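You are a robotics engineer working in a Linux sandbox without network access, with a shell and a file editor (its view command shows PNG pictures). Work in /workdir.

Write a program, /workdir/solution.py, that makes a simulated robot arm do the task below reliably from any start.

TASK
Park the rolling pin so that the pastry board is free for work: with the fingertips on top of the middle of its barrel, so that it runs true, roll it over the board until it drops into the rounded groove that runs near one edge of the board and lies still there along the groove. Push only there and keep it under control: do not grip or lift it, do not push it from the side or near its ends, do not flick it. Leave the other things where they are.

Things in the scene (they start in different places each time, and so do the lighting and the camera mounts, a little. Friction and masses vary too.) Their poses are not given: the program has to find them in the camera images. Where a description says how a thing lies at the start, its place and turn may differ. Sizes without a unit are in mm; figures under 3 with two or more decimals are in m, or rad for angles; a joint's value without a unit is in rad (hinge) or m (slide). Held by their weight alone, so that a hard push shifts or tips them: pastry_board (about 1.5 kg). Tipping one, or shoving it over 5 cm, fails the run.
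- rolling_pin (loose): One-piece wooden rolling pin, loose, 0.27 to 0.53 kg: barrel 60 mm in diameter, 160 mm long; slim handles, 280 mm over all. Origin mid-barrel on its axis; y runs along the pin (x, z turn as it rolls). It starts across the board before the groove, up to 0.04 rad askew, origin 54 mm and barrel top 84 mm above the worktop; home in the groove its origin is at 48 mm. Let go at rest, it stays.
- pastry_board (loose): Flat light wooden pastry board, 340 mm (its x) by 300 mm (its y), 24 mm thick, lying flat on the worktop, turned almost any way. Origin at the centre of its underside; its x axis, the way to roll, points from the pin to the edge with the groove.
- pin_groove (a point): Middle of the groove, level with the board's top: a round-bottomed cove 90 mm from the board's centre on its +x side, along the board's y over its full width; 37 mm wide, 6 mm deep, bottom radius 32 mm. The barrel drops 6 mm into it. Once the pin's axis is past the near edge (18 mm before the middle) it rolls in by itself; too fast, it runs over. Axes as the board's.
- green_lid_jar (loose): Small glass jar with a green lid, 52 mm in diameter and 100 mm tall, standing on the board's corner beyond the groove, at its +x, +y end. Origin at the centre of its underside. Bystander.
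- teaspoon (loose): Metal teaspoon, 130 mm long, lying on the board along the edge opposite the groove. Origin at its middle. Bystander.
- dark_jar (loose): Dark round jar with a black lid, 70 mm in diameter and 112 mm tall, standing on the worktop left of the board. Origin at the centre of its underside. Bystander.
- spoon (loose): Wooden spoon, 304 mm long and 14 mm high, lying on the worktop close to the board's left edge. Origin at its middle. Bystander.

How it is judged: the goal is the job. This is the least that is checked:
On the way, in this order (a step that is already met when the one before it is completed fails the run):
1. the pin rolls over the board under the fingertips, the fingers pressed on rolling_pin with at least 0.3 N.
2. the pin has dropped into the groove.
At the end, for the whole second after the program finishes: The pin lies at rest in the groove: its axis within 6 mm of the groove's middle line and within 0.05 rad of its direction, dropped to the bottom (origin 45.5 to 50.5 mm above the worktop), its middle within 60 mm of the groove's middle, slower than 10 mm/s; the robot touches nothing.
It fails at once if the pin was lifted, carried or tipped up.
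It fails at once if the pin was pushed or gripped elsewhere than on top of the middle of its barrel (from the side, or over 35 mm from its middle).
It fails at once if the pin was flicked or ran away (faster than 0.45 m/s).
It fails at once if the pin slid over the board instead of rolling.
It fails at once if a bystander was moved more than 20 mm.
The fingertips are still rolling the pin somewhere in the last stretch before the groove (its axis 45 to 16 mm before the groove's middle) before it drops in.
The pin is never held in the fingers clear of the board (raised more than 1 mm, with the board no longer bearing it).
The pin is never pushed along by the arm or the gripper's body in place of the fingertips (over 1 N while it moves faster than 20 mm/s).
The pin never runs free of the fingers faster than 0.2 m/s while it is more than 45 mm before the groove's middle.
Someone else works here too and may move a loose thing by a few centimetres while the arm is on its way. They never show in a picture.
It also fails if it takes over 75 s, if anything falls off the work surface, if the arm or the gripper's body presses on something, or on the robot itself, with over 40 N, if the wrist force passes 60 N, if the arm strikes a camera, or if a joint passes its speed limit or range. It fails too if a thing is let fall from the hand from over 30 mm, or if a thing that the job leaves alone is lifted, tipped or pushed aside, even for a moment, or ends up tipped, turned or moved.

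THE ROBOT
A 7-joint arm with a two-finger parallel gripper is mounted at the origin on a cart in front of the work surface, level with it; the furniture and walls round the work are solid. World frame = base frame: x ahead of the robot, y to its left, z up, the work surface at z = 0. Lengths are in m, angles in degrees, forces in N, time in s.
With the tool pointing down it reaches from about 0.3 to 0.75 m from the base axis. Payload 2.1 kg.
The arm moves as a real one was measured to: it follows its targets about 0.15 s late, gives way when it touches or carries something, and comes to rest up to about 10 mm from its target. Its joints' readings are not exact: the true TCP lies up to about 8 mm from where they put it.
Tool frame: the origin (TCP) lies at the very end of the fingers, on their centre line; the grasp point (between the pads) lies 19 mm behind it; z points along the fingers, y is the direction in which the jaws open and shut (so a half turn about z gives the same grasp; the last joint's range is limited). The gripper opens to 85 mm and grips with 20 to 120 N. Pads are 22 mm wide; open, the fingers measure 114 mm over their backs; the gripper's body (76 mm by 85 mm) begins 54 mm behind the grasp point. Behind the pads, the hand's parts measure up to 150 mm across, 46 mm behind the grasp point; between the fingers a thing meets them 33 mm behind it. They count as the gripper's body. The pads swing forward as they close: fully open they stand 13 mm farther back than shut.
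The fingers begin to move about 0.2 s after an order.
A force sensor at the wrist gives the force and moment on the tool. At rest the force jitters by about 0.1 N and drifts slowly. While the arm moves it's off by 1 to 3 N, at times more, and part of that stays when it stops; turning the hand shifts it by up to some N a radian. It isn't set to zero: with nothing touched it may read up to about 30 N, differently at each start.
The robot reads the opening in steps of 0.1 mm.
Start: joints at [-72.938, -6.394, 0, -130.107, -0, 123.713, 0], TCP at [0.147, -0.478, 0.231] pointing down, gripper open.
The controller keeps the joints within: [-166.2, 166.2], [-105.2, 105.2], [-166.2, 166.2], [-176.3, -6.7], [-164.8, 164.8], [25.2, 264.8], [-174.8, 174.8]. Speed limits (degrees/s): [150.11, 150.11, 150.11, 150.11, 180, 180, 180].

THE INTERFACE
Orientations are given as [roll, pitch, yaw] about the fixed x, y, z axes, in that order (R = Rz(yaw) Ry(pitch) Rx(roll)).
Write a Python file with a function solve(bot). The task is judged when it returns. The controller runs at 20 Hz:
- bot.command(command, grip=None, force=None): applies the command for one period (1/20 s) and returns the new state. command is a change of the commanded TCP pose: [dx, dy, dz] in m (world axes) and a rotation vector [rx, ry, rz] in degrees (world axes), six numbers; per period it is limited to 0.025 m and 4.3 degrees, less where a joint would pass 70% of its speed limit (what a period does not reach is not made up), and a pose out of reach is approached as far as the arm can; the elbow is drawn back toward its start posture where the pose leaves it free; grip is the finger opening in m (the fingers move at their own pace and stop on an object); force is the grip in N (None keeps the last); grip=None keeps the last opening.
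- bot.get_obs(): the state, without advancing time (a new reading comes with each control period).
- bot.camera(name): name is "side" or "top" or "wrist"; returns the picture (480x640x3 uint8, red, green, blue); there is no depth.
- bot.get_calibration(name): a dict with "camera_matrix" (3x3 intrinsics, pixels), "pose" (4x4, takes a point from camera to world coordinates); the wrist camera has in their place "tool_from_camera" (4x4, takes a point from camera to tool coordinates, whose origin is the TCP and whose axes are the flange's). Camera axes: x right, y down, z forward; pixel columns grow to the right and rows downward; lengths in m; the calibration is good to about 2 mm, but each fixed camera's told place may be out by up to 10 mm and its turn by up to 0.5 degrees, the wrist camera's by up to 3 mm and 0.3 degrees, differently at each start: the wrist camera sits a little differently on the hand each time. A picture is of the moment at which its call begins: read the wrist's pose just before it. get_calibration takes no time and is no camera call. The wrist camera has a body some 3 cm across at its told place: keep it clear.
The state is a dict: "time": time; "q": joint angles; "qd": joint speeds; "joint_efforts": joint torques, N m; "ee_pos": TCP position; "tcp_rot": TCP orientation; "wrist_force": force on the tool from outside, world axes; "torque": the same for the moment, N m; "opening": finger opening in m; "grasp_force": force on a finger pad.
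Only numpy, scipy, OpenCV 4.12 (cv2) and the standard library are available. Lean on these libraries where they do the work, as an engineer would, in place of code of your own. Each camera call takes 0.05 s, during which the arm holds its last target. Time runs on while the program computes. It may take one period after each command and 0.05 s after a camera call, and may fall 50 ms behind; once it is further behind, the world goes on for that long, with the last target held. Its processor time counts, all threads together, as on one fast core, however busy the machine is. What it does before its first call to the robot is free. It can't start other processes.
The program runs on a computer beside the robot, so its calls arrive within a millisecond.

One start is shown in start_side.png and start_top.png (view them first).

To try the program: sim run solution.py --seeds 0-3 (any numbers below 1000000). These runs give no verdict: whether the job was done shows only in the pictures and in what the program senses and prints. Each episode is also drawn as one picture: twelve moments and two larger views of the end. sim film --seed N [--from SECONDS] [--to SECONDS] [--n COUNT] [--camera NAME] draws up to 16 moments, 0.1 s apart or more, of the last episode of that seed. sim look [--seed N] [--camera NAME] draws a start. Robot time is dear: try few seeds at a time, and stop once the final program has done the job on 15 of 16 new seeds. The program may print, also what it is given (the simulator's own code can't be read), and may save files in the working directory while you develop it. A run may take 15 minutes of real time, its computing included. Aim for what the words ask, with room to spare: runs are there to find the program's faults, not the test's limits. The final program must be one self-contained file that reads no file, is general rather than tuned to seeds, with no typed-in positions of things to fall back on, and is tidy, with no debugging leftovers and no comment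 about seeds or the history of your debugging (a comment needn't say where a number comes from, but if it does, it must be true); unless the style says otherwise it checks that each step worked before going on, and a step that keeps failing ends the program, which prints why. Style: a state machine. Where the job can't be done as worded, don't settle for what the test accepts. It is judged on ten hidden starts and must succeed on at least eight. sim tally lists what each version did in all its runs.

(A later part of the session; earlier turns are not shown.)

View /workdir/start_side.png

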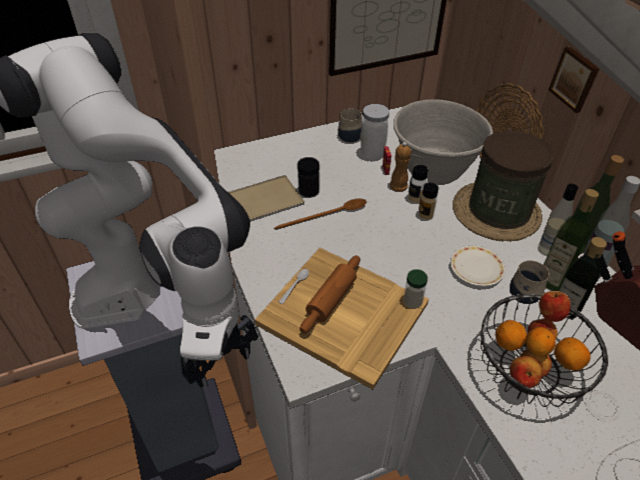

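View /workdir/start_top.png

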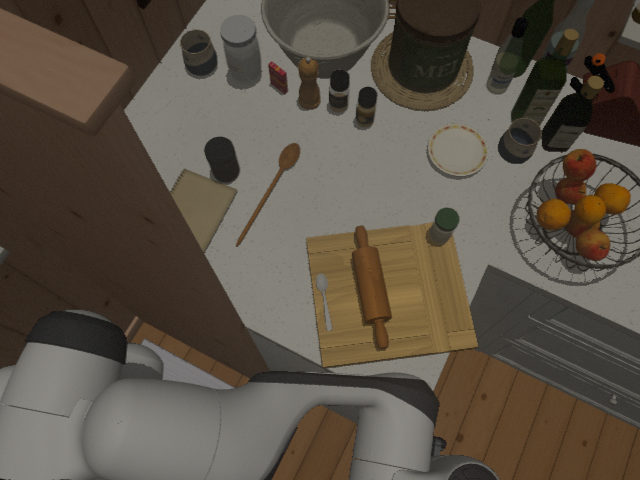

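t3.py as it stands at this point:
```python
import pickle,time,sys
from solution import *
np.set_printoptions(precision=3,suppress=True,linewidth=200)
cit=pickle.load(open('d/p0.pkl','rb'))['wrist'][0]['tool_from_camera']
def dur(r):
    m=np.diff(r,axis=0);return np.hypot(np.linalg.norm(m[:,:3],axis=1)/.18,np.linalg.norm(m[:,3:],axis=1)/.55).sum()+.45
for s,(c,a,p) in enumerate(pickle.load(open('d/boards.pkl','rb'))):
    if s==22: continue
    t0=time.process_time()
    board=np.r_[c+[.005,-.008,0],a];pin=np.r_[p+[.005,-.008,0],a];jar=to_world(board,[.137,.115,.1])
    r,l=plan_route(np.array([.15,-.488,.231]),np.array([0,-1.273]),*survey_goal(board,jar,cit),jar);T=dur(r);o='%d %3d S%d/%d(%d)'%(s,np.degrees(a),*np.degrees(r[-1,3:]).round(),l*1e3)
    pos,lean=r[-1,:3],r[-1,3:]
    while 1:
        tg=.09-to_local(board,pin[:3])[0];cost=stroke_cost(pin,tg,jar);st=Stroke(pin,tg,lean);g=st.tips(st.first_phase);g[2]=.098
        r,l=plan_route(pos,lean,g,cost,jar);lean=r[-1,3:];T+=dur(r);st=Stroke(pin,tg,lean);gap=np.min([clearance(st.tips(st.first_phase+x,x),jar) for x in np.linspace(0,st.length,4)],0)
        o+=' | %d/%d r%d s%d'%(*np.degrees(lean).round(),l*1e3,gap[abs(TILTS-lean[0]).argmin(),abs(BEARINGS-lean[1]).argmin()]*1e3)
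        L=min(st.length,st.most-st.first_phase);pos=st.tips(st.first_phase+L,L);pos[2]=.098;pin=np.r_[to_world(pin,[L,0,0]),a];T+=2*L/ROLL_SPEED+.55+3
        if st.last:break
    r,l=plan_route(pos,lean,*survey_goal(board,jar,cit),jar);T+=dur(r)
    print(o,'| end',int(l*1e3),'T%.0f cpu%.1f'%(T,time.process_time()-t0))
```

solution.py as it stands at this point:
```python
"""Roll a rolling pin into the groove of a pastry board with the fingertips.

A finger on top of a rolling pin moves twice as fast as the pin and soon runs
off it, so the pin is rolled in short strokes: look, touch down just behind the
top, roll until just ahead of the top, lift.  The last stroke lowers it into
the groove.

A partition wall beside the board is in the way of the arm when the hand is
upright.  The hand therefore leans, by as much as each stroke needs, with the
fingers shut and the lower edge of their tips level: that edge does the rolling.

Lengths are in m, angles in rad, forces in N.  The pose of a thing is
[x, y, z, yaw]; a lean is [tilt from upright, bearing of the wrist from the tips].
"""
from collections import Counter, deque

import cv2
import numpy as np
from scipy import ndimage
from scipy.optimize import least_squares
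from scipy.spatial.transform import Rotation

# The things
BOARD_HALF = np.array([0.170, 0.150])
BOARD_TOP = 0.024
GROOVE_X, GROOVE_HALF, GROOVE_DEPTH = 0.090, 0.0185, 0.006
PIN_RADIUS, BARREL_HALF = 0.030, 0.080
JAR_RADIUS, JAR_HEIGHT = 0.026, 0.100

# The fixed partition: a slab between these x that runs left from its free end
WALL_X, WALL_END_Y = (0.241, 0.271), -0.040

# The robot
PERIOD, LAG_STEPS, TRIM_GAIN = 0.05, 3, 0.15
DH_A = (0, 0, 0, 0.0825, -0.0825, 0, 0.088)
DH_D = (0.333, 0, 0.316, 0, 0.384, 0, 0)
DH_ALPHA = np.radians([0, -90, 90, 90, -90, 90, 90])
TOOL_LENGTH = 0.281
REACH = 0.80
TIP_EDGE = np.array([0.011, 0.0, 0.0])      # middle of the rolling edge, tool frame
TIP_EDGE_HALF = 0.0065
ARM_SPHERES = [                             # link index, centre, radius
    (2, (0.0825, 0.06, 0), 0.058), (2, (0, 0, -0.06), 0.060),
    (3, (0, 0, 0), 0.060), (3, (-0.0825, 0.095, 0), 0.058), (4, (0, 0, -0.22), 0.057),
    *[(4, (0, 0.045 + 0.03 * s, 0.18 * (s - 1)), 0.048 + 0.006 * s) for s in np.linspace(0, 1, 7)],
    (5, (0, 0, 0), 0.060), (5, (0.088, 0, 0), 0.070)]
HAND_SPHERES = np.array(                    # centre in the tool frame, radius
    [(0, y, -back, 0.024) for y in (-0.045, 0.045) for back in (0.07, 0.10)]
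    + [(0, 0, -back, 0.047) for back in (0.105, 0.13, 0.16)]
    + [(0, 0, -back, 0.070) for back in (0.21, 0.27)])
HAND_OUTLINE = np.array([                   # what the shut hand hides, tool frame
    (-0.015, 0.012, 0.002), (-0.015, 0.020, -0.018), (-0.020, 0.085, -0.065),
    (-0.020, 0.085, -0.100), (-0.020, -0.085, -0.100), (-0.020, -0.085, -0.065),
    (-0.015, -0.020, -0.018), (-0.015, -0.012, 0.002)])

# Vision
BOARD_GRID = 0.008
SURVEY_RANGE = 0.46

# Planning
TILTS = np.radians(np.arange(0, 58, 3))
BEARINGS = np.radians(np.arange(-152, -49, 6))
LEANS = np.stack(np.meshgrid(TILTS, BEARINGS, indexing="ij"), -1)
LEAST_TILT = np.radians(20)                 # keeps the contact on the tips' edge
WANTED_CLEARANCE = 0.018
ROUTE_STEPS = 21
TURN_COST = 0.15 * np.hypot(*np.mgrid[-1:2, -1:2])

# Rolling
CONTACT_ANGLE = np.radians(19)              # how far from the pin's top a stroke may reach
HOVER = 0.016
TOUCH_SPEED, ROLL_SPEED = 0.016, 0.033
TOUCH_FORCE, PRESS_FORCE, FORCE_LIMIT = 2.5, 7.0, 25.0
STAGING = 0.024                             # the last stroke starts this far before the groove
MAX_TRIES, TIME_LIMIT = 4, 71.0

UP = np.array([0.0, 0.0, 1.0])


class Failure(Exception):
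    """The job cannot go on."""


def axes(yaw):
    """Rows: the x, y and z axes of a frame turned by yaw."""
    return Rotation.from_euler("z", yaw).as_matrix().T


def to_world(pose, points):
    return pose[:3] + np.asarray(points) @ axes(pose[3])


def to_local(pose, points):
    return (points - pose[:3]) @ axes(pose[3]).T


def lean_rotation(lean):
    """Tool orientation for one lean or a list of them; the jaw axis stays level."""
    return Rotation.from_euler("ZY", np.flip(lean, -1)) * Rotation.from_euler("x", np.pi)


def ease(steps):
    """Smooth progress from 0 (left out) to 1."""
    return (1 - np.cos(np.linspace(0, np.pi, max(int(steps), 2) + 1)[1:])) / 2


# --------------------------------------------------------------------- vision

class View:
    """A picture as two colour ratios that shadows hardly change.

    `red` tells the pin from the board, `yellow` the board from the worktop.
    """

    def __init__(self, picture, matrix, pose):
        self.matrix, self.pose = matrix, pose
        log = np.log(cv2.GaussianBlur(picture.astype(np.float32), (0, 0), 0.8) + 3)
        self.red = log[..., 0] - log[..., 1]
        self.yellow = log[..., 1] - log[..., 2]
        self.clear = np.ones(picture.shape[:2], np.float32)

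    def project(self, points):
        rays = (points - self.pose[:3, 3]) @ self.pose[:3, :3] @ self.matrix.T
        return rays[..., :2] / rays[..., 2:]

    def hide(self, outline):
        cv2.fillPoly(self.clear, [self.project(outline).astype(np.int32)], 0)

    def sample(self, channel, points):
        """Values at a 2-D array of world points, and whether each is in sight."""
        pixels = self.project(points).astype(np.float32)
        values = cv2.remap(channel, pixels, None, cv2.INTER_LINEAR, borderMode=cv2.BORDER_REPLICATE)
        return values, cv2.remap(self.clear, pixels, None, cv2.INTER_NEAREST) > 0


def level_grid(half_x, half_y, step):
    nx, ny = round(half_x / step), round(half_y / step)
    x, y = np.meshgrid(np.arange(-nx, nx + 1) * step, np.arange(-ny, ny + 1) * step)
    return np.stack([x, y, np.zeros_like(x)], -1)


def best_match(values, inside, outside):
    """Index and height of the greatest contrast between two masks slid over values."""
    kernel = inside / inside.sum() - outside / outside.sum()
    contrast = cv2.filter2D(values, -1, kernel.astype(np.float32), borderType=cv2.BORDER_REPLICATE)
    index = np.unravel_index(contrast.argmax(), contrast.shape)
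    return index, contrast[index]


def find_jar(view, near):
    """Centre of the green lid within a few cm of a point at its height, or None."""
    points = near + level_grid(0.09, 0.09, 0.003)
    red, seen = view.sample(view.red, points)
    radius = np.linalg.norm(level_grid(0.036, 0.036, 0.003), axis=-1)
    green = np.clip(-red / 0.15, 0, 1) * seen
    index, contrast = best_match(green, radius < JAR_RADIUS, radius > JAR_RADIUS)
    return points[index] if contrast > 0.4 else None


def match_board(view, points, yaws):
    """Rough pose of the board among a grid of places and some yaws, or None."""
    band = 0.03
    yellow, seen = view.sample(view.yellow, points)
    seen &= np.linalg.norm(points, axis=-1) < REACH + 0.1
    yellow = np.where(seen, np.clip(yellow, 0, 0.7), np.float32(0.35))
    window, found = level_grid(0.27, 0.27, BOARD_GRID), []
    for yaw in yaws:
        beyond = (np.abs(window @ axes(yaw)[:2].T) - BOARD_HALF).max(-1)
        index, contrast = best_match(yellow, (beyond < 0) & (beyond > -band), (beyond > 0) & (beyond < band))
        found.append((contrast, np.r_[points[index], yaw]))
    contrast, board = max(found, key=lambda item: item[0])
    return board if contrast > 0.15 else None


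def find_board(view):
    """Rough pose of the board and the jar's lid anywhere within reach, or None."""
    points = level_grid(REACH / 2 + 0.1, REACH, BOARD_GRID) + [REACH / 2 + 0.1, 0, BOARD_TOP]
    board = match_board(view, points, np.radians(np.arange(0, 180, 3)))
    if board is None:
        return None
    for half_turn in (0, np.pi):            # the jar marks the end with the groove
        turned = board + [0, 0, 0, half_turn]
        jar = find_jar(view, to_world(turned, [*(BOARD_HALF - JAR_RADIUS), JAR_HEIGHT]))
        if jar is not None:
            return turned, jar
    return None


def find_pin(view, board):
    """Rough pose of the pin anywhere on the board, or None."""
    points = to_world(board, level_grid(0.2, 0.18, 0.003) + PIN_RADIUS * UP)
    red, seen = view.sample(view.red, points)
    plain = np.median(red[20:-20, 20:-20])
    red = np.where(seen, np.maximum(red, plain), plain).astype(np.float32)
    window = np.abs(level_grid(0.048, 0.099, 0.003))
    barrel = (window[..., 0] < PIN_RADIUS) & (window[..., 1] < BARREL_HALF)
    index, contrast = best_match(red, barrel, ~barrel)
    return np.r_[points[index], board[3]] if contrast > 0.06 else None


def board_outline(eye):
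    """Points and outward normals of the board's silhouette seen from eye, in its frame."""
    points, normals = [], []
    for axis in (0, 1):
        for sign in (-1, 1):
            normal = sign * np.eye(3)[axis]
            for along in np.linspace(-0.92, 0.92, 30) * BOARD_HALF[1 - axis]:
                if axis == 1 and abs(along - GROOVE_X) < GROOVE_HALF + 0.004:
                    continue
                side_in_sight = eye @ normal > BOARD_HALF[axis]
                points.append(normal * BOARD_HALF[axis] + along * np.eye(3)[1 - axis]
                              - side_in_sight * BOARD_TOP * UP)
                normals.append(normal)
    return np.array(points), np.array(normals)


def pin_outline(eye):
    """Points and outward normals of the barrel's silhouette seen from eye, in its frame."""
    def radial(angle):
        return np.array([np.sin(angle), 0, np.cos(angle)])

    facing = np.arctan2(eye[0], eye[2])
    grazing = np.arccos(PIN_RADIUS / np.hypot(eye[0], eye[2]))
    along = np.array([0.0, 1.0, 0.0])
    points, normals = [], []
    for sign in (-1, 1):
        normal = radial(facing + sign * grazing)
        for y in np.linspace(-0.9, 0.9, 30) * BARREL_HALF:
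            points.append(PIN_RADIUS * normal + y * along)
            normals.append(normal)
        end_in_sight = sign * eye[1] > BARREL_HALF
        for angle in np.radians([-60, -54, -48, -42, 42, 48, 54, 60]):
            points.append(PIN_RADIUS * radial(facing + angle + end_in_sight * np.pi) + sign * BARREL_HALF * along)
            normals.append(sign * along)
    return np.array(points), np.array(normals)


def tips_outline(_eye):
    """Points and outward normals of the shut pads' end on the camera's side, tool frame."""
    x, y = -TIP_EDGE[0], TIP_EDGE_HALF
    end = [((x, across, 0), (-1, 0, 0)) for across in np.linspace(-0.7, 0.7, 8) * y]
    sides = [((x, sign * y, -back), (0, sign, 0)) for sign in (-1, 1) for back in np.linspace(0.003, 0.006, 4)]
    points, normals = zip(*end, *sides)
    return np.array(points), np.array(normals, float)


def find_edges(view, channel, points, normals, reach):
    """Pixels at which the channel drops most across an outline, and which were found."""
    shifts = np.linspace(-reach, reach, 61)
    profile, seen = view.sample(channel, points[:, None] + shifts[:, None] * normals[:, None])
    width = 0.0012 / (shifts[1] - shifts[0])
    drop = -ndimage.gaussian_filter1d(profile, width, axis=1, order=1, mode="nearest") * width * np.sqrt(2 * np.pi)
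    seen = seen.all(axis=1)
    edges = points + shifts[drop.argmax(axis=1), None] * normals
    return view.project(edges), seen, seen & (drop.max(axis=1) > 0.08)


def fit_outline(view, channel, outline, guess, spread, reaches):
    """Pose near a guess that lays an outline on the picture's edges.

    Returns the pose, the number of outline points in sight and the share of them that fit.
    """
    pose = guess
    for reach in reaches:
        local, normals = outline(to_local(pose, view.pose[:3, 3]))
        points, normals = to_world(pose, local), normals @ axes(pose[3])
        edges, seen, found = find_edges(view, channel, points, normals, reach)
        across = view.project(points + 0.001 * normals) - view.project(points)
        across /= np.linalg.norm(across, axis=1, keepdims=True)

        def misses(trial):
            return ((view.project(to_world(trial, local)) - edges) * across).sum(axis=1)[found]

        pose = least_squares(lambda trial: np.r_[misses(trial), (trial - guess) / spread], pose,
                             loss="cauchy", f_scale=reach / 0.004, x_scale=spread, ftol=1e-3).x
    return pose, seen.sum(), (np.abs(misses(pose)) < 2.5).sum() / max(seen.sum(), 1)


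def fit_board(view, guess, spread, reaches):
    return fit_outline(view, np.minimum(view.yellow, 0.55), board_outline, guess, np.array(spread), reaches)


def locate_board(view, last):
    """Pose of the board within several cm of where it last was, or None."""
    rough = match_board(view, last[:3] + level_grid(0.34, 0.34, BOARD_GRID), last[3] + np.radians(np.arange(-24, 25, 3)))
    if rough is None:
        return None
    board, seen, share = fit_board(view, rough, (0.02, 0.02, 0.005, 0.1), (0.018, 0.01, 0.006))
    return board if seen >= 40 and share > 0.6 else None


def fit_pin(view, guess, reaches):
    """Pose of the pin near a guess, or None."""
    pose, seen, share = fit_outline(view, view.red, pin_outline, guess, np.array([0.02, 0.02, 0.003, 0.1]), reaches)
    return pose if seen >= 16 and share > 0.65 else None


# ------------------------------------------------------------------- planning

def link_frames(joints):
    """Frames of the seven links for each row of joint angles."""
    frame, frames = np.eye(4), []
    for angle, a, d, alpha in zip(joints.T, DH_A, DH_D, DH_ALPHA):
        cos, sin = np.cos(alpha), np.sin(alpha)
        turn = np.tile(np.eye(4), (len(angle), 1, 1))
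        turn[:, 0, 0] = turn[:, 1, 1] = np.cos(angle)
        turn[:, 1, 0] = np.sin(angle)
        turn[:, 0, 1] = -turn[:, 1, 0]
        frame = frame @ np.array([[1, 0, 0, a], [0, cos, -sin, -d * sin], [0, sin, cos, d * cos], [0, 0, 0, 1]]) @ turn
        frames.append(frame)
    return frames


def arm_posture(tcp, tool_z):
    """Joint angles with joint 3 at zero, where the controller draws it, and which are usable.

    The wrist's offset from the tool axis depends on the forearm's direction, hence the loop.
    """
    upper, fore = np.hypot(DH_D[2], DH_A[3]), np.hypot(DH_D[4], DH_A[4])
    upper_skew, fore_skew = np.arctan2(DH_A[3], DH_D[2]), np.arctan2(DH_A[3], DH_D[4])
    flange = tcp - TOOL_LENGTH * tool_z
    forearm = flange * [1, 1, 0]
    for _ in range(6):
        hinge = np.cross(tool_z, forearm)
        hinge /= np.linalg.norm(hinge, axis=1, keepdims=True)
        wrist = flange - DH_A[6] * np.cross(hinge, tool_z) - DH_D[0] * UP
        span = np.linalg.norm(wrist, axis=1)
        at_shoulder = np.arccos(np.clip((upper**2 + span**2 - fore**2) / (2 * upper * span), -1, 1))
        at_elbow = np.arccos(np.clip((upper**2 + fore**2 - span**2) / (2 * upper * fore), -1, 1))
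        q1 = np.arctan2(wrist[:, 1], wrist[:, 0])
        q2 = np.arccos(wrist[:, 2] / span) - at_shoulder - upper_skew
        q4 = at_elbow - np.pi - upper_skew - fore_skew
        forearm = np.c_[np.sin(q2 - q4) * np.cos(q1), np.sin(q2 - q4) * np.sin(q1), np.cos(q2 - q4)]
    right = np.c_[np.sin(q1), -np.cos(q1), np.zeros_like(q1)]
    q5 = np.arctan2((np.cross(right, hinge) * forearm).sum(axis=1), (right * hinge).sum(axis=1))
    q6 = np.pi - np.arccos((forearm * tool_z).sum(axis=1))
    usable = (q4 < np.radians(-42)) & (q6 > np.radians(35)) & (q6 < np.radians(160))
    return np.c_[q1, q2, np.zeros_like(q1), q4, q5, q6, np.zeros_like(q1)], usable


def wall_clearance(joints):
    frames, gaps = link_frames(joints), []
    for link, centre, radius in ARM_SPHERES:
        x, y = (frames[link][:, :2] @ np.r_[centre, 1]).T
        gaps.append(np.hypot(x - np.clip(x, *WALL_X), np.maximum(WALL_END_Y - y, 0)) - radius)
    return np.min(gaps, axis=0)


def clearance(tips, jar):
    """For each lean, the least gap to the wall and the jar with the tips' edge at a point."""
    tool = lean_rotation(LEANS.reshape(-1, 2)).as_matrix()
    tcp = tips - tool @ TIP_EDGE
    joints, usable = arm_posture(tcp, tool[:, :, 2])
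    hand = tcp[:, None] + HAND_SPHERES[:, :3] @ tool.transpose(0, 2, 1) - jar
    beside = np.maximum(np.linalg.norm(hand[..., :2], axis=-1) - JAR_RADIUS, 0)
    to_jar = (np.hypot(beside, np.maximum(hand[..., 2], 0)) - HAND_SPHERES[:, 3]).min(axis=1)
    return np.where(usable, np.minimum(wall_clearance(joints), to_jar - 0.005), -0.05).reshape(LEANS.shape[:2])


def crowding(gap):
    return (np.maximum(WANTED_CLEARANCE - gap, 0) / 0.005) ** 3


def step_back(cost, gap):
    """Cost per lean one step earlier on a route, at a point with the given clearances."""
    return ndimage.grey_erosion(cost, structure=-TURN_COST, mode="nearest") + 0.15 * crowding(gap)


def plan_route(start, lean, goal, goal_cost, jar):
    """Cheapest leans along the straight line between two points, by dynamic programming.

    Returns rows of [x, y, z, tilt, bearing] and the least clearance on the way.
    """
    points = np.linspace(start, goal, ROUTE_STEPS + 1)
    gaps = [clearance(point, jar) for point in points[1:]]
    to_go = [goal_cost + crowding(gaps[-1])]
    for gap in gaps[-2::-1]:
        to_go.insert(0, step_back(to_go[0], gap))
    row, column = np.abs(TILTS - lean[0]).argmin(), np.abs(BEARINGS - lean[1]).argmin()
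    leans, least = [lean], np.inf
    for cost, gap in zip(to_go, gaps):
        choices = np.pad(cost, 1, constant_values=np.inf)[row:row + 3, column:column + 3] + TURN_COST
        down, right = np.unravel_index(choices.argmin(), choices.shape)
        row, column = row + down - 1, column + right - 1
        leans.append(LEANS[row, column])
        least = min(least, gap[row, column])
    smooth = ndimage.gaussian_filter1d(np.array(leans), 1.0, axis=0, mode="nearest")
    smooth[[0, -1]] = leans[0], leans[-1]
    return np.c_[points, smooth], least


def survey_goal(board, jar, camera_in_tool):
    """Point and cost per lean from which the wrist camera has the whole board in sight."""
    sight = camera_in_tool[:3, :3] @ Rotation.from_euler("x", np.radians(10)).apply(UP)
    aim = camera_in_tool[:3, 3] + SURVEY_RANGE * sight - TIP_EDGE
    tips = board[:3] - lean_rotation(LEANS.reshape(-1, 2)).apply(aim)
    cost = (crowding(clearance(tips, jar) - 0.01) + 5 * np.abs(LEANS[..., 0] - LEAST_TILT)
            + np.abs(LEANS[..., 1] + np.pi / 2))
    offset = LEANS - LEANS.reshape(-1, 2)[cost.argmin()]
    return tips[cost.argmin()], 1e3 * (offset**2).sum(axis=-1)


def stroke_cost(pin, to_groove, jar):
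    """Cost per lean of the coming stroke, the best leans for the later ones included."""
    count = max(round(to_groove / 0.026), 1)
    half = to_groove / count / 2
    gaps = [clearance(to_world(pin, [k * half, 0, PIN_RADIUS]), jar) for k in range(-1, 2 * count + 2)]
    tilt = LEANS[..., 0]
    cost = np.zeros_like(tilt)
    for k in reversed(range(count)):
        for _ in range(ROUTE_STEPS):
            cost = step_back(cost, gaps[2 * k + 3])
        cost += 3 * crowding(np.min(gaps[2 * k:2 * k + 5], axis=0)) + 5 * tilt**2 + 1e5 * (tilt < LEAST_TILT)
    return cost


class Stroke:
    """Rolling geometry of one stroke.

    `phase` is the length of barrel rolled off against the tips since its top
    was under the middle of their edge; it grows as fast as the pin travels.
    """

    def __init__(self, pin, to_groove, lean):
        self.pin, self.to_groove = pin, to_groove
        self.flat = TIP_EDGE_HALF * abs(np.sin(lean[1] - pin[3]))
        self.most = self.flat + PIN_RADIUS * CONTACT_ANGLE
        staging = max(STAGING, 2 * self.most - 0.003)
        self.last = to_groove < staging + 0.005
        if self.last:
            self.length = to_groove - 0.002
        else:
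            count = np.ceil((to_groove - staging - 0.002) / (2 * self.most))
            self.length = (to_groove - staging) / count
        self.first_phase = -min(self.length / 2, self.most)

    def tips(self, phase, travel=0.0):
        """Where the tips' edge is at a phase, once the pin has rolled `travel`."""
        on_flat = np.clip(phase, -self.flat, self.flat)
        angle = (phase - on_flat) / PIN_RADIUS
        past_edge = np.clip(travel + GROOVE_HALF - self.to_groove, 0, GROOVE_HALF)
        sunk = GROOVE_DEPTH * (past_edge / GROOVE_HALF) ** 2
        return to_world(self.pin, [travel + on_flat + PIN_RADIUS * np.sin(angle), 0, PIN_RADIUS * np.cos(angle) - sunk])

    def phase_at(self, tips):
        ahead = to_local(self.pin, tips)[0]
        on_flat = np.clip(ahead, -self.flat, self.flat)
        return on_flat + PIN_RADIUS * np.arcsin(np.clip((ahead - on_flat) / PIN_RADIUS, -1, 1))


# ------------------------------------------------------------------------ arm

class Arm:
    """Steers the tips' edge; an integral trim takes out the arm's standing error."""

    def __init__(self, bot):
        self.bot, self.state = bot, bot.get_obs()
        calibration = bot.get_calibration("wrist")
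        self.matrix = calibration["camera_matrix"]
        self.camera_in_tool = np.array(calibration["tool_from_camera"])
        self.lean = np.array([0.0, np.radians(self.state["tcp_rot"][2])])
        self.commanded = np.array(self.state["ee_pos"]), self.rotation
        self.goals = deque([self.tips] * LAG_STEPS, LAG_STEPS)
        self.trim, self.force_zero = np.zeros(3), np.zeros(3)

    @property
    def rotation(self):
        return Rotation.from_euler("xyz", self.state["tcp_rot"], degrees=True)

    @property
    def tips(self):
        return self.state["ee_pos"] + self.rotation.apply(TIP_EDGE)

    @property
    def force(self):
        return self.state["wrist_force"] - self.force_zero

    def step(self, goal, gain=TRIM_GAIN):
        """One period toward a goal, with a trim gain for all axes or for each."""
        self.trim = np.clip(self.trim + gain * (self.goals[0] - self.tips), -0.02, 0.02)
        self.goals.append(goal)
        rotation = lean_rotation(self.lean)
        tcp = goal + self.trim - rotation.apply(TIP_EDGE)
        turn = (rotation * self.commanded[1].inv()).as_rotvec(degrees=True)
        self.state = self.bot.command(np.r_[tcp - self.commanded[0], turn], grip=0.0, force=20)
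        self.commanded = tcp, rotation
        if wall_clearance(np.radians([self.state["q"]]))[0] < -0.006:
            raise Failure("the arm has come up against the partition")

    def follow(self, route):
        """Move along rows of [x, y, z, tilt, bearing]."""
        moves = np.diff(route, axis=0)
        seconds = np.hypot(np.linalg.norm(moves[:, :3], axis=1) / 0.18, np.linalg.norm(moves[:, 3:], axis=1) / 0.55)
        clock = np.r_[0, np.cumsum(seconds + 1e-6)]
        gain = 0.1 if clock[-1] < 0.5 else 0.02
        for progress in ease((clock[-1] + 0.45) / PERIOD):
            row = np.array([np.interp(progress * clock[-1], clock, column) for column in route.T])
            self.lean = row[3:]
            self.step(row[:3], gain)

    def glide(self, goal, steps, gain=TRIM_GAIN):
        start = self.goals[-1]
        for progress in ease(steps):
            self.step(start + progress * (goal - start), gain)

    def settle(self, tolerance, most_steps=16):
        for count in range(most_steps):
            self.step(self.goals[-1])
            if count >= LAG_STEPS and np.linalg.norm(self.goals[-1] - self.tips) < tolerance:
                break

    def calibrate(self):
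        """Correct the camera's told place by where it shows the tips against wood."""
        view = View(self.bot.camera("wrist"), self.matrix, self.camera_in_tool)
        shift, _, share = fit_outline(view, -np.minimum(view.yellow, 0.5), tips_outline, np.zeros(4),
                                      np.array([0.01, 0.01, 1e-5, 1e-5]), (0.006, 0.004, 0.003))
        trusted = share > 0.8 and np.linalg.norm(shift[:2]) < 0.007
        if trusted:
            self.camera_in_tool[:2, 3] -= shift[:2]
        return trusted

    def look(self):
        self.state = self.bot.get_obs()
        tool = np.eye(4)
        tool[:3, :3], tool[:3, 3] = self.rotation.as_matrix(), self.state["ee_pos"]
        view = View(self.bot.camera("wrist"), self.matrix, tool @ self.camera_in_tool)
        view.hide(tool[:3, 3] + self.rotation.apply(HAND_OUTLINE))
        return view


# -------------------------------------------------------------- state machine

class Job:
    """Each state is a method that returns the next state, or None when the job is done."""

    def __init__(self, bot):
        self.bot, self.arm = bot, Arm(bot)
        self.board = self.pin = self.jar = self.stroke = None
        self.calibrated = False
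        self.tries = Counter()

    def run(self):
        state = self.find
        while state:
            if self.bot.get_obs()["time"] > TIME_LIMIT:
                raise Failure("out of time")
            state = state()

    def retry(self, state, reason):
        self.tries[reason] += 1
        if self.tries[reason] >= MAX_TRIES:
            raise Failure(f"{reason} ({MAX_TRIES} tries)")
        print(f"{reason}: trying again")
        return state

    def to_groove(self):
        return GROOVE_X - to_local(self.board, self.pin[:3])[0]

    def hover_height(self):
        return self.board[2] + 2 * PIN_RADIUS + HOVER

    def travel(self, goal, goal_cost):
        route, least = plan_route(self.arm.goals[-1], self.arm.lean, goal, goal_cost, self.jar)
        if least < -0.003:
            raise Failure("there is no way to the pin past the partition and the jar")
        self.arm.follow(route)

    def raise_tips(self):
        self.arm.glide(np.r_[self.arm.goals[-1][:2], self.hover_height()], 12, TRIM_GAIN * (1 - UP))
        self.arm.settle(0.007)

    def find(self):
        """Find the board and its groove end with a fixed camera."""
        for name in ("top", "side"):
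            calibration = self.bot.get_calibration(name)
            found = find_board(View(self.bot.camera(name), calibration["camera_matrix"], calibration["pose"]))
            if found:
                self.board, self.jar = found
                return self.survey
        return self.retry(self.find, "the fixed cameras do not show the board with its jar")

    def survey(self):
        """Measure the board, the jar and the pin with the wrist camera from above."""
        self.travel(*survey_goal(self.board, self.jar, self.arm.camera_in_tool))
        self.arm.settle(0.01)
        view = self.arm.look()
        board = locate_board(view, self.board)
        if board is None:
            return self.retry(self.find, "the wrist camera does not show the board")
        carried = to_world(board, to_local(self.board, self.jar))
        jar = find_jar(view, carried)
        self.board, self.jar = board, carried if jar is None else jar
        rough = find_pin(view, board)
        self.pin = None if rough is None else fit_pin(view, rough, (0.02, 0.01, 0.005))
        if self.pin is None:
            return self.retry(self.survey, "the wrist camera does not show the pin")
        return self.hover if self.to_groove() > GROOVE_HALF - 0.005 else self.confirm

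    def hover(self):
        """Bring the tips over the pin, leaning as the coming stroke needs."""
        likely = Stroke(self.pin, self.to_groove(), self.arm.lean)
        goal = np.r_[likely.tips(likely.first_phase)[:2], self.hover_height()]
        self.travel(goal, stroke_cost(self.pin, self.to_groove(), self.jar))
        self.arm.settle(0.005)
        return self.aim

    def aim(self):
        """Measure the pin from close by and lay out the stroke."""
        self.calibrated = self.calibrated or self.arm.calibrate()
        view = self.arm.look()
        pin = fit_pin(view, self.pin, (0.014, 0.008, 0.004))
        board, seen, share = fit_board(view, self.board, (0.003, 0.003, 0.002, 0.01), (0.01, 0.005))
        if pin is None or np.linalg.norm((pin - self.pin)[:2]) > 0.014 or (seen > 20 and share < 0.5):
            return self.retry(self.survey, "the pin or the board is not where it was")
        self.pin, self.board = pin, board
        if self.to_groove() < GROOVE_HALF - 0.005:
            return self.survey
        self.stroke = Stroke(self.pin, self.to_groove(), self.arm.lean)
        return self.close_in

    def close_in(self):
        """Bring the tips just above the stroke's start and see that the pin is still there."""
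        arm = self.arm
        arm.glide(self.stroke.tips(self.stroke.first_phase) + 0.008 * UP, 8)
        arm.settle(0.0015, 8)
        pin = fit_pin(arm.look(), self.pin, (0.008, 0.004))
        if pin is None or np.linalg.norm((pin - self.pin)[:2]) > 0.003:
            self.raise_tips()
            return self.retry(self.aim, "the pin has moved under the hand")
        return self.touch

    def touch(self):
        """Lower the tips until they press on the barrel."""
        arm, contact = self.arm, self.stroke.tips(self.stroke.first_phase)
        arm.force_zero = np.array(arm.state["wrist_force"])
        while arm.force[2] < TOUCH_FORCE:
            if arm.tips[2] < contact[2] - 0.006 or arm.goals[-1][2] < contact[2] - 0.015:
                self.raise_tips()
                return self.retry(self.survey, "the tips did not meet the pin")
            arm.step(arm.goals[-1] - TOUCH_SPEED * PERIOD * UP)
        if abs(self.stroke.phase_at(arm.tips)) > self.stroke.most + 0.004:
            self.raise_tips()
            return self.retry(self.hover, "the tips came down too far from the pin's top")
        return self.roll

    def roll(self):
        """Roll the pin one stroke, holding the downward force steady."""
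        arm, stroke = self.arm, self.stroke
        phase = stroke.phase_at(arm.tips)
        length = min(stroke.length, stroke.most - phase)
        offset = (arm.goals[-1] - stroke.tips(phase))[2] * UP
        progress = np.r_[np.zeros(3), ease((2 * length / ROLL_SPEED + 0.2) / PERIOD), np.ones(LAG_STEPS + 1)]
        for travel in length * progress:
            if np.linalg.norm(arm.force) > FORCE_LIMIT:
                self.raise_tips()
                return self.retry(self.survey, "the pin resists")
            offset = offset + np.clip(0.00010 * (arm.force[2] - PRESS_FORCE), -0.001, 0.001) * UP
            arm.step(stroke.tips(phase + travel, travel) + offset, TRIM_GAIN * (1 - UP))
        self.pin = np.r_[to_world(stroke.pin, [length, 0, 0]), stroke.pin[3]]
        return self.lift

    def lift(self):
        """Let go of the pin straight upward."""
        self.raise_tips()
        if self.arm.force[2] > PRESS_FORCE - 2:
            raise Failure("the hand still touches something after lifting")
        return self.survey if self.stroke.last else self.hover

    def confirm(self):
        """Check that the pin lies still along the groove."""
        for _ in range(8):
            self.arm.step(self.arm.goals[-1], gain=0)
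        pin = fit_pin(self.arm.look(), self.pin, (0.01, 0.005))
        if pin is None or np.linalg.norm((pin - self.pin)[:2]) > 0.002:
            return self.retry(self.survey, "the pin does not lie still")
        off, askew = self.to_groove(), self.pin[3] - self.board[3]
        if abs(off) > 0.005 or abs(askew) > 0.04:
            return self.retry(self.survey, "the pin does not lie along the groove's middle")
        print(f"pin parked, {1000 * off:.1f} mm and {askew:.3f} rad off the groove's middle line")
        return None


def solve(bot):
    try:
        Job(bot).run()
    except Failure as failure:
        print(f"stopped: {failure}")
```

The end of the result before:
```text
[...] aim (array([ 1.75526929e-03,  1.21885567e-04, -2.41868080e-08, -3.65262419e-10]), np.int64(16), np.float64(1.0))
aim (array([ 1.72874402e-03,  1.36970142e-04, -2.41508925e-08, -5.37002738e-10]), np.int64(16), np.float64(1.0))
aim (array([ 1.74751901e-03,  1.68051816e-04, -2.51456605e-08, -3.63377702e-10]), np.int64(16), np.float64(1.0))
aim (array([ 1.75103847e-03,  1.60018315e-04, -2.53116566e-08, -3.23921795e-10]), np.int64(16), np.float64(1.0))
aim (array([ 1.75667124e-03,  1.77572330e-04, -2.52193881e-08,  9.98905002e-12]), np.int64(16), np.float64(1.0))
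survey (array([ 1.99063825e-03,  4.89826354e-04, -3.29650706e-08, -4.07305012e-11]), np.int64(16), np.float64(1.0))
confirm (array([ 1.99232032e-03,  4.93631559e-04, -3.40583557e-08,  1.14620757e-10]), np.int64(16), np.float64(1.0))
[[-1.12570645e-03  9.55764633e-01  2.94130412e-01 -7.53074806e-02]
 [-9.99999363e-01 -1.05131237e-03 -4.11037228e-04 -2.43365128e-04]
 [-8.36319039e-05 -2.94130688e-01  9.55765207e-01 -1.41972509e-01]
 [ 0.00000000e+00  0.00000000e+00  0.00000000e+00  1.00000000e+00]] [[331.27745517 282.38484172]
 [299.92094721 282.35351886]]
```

```bash
cd /workdir; cat > ed.py <<'E'
s=open('solution.py').read()
def rep(a,b):
    global s
    assert s.count(a)==1,a
    s=s.replace(a,b)
def between(a,b,new):
    global s
    i=s.index(a);j=s.index(b,i);s=s[:i]+new+s[j:]
def save(): open('solution.py','w').write(s)
E
python - <<'E'
from ed import *
rep('''    [(0, y, -back, 0.024)''','''    [(0, 0, -0.010, 0.016), (0, 0, -0.040, 0.030)]
    + [(0, y, -back, 0.024)''')
rep("WANTED_CLEARANCE = 0.018\n","WANTED_CLEARANCE, TIGHT_CLEARANCE = 0.018, 0.007\nDETOUR = np.array([-0.06, -0.08, 0.06])     # toward open space, to change the lean there\nDETOUR_COST = 25\n")
between("def plan_route(","    gaps = [clearance(point",'''def plan_leans(waypoints, lean, goal_cost, jar):
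    """Cheapest leans along straight lines through waypoints, by dynamic programming.

    Returns rows of [x, y, z, tilt, bearing] and the least clearance on the way.
    """
    legs = [np.linspace(start, end, ROUTE_STEPS + 1)[1:] for start, end in zip(waypoints, waypoints[1:])]
    points = np.vstack([waypoints[0], *legs])
''')
rep('''    to_go = [goal_cost + crowding(gaps[-1])]''','''    to_go = [goal_cost + crowding(gaps[-1])]''')
rep('''    return np.c_[points, smooth], least
''','''    return np.c_[points, smooth], least, to_go[0].min() if False else total
''')
rep("to_go[0].min() if False else total","total")
rep("    leans, least = [lean], np.inf\n","    leans, least, total = [lean], np.inf, step_back(to_go[0], gaps[0])[row, column]\n")
rep("Returns rows of [x, y, z, tilt, bearing] and the least clearance on the way.","Returns rows of [x, y, z, tilt, bearing], the least clearance on the way and the cost.")
rep("def survey_goal(",'''def plan_route(start, lean, goal, goal_cost, jar):
    """The direct route or, if that is cheaper, a detour; and its least clearance."""
    route, least, cost = plan_leans([start, goal], lean, goal_cost, jar)
    if cost > goal_cost.min() + DETOUR_COST:
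        detour, room, other_cost = plan_leans([start, (start + goal) / 2 + DETOUR, goal], lean, goal_cost, jar)
        if other_cost + DETOUR_COST / 2 < cost:
            return detour, room
    return route, least


def survey_goal(''')
rep('''    tilt = LEANS[..., 0]
''','''    gaps[-2:] = np.maximum(gaps[-2:], TIGHT_CLEARANCE)      # the last stroke may be cut short
    tilt = LEANS[..., 0]
''')
rep('''        cost += 3 * crowding''','''        cost = np.minimum(cost, cost.min() + 2 * DETOUR_COST)
        cost += 3 * crowding''')
rep('''    row, column = np.abs(TILTS - lean[0]).argmin(), np.abs(BEARINGS - lean[1]).argmin()
''','''    row, column = lean_index(lean)
''')
rep("def crowding(",'''def lean_index(lean):
    return np.abs(TILTS - lean[0]).argmin(), np.abs(BEARINGS - lean[1]).argmin()


def crowding(''')
rep('''        self.pin, self.to_groove = pin, to_groove
''','''        self.pin, self.to_groove, self.lean = pin, to_groove, lean
''')
rep('''    def phase_at(''','''    def cut_short(self, jar):
        """Where room runs out, end the last stroke early, but with the pin over the groove's edge."""
        for self.length in np.linspace(self.length, min(self.length, self.to_groove - 0.012), 5):
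            end = self.tips(self.first_phase + self.length, self.length)
            if clearance(end, jar)[lean_index(self.lean)] > TIGHT_CLEARANCE:
                break

    def phase_at(''')
rep('''        return self.close_in
''','''        if self.stroke.last:
            self.stroke.cut_short(self.jar)
        return self.close_in
''')
rep('''        for self.length in np.linspace(self.length, min(self.length, self.to_groove - 0.012), 5):
            end = self.tips(self.first_phase + self.length, self.length)
            if clearance(end, jar)[lean_index(self.lean)] > TIGHT_CLEARANCE:
                break
''','''        for length in np.linspace(self.length, self.to_groove - 0.012, 5):
            end = self.tips(self.first_phase + length, length)
            if clearance(end, jar)[lean_index(self.lean)] > TIGHT_CLEARANCE:
                break
        self.length = length
''')
save()
t=open('t3.py').read()
t=t.replace("st=Stroke(pin,tg,lean);gap","st=Stroke(pin,tg,lean);st.last and st.cut_short(jar);gap").replace("r%d s%d'%(*np.degrees(lean).round(),","%s%d s%d'%(*np.degrees(lean).round(),'D' if len(r)>30 else 'r',")
t=t.replace("[.005,-.008,0]","[.008,-.010,0]")
open('t3.py','w').write(t)
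E
OMP_NUM_THREADS=1 python t3.py
```

```text
0 108 S21/-92(22) | 45/-140 r18 s15 | 27/-146 r23 s15 | 24/-128 r19 s8 | end 18 T27 cpu0.7
1  24 S21/-104(28) | 48/-68 r18 s22 | 48/-68 r20 s19 | 48/-68 r17 s17 | 48/-68 r16 s17 | 51/-74 r22 s23 | end 18 T37 cpu1.2
2 129 S21/-86(20) | 42/-128 r18 s15 | 27/-152 r23 s15 | 21/-140 r31 s22 | 21/-134 r24 s19 | end 18 T33 cpu0.8
3 276 S21/-104(26) | 42/-146 r16 s16 | 39/-152 r15 s14 | 51/-92 r14 s21 | 45/-80 r16 s19 | 42/-80 r19 s22 | 39/-80 r22 s21 | 33/-80 r16 s16 | end 18 T49 cpu1.4
4 126 S21/-86(18) | 45/-80 r18 s21 | 51/-80 r19 s27 | 51/-80 r26 s18 | 39/-152 r14 s16 | 39/-146 r21 s9 | end 22 T38 cpu1.0
5 186 S21/-98(31) | 54/-92 r16 s18 | 54/-92 r16 s18 | 21/-134 r14 s18 | 21/-134 r17 s18 | 21/-134 r20 s20 | 21/-134 r27 s25 | end 31 T44 cpu1.1
6 261 S21/-110(31) | 57/-98 r14 s18 | 54/-98 r16 s18 | 51/-98 r16 s16 | 51/-104 r18 s19 | end 18 T28 cpu0.8
7 168 S21/-92(26) | 42/-110 r18 s19 | 42/-110 r17 s19 | 21/-140 r22 s17 | 21/-140 r41 s33 | 21/-140 r48 s27 | end 26 T38 cpu0.9
8 335 S21/-92(18) | 39/-86 r17 s18 | 36/-86 r16 s18 | 36/-98 r18 s20 | end 18 T24 cpu0.6
9 333 S21/-92(19) | 45/-80 r16 s20 | 42/-80 r17 s18 | 39/-80 r16 s17 | 39/-92 r18 s20 | end 18 T29 cpu0.7
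10 147 S21/-92(22) | 42/-86 r18 s19 | 45/-86 r25 s17 | 48/-86 r23 s15 | 24/-146 r15 s17 | end 19 T34 cpu0.7
11 111 S21/-110(31) | 42/-80 r18 s20 | 48/-86 r18 s24 | 51/-86 r22 s20 | 57/-92 r18 s23 | 39/-146 r12 s18 | 33/-128 r20 s12 | 27/-110 r15 s8 | end 12 T49 cpu1.3
12 156 S21/-104(30) | 48/-86 r18 s17 | 51/-92 r21 s17 | 27/-146 r14 s14 | 21/-128 r18 s19 | 21/-128 r20 s18 | end 20 T39 cpu0.9
13 180 S21/-80(17) | 42/-86 r18 s18 | 42/-74 r19 s18 | 42/-74 r17 s15 | 45/-62 r21 s18 | 48/-50 r21 s11 | 24/-140 r14 s16 | end 17 T47 cpu1.0
14 357 S21/-98(27) | 24/-146 r20 s15 | 51/-92 r14 s19 | 51/-92 r17 s20 | 48/-80 r15 s17 | end 18 T33 cpu0.8
15 114 S21/-116(32) | 57/-86 r13 s19 | 57/-80 r21 s11 | 57/-74 r13 s2 | 57/-68 r5 s2 | 57/-68 D5 s-3 | 54/-152 D0 s-1 | end 14 T46 cpu1.3
16 207 S18/-110(27) | 54/-68 r11 s17 | 54/-62 r18 s19 | 39/-152 r7 s16 | 24/-140 r17 s16 | 21/-140 r16 s19 | end 27 T40 cpu0.9
17 213 S21/-92(22) | 42/-74 r17 s19 | 42/-74 r21 s23 | 39/-74 r19 s20 | 36/-74 r16 s18 | 33/-80 r15 s16 | end 18 T37 cpu1.0
18 126 S21/-110(33) | 48/-152 r14 s5 | 45/-140 r16 s7 | 42/-128 r15 s6 | end 18 T26 cpu0.7
19 119 S18/-92(30) | 57/-104 r18 s16 | 42/-146 r12 s16 | 39/-134 r22 s18 | 39/-122 r18 s17 | 39/-110 r19 s10 | end 18 T39 cpu1.0
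20 258 S21/-92(28) | 21/-116 r29 s24 | 21/-116 r32 s21 | 21/-116 r28 s19 | 21/-116 r25 s18 | 21/-116 r23 s19 | 21/-116 r23 s18 | end 27 T39 cpu1.1
21 129 S21/-80(21) | 45/-86 r18 s21 | 51/-116 r18 s18 | 24/-140 r17 s15 | 24/-128 r18 s16 | end 16 T33 cpu0.8
23 135 S21/-80(21) | 48/-104 r18 s17 | 51/-110 r21 s18 | 24/-140 r14 s19 | 24/-128 r19 s19 | end 17 T33 cpu0.8
24 252 S21/-110(31) | 57/-98 r17 s18 | 57/-110 r16 s19 | 57/-116 r20 s20 | 54/-122 r17 s19 | 51/-122 r18 s16 | 48/-122 r18 s16 | end 18 T40 cpu1.1
25 213 S21/-92(32) | 45/-86 r16 s18 | 42/-80 r16 s18 | 42/-86 r21 s24 | 27/-152 r18 s15 | 21/-152 r27 s19 | 21/-152 r33 s24 | 21/-152 r38 s30 | end 34 T50 cpu1.4
26 315 S21/-92(24) | 42/-86 r16 s20 | 39/-86 r18 s21 | 36/-86 r19 s21 | 33/-86 r19 s21 | end 18 T28 cpu1.1
27 198 S24/-86(20) | 45/-74 r16 s17 | 42/-74 r9 s10 | 27/-152 r10 s15 | 24/-152 r22 s12 | end 16 T32 cpu0.7
28 111 S21/-122(38) | 45/-92 r15 s21 | 48/-86 r20 s21 | 54/-86 r19 s24 | 57/-80 r23 s22 | 57/-74 r21 s19 | 57/-74 r17 s10 | 57/-68 r11 s4 | 57/-62 r6 s4 | end 7 T53 cpu1.4
29 180 S21/-110(33) | 54/-80 r15 s16 | 57/-92 r18 s19 | 57/-92 r16 s18 | 33/-140 r10 s19 | 24/-122 r20 s19 | 24/-122 r20 s21 | end 25 T45 cpu1.1
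30 279 S21/-110(33) | 54/-92 r15 s18 | 51/-98 r15 s17 | 48/-104 r14 s17 | 45/-104 r18 s18 | end 18 T30 cpu0.7
31 243 S21/-92(24) | 42/-86 r18 s19 | 39/-86 r20 s23 | 33/-86 r15 s18 | 30/-86 r20 s22 | end 19 T30 cpu0.7
32 198 S21/-110(33) | 45/-80 r17 s19 | 45/-80 r19 s17 | 30/-152 r15 s16 | 21/-146 r26 s18 | 21/-140 r27 s15 | end 33 T37 cpu0.9
33 177 S21/-110(29) | 54/-98 r18 s17 | 54/-92 r18 s18 | 36/-152 r9 s18 | 24/-134 r19 s20 | 24/-134 r19 s20 | end 25 T38 cpu1.0
34 294 S21/-104(31) | 51/-152 r8 s0 | 57/-80 D10 s14 | 54/-86 r14 s16 | 51/-92 r14 s16 | 48/-92 r17 s19 | end 16 T39 cpu1.4
35 303 S21/-86(20) | 42/-80 r18 s22 | 39/-80 r21 s23 | 36/-80 r22 s24 | 33/-80 r22 s24 | end 18 T28 cpu0.8
36 222 S21/-98(25) | 27/-152 r22 s13 | 21/-152 r24 s16 | 21/-152 r28 s20 | 21/-152 r32 s23 | 21/-152 r35 s22 | end 25 T35 cpu1.0
37 312 S24/-92(22) | 54/-80 r16 s19 | 51/-80 r18 s21 | 48/-80 r20 s22 | 45/-80 r22 s24 | 39/-74 r16 s17 | 36/-74 r18 s19 | end 18 T40 cpu1.1
38 291 S21/-86(19) | 39/-80 r16 s20 | 36/-80 r18 s20 | 33/-80 r18 s20 | 30/-80 r16 s18 | end 18 T27 cpu0.8
39 192 S18/-98(26) | 48/-86 r15 s17 | 24/-152 r14 s17 | 21/-152 r19 s21 | 21/-152 r22 s23 | 21/-152 r27 s16 | end 26 T38 cpu0.9
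```

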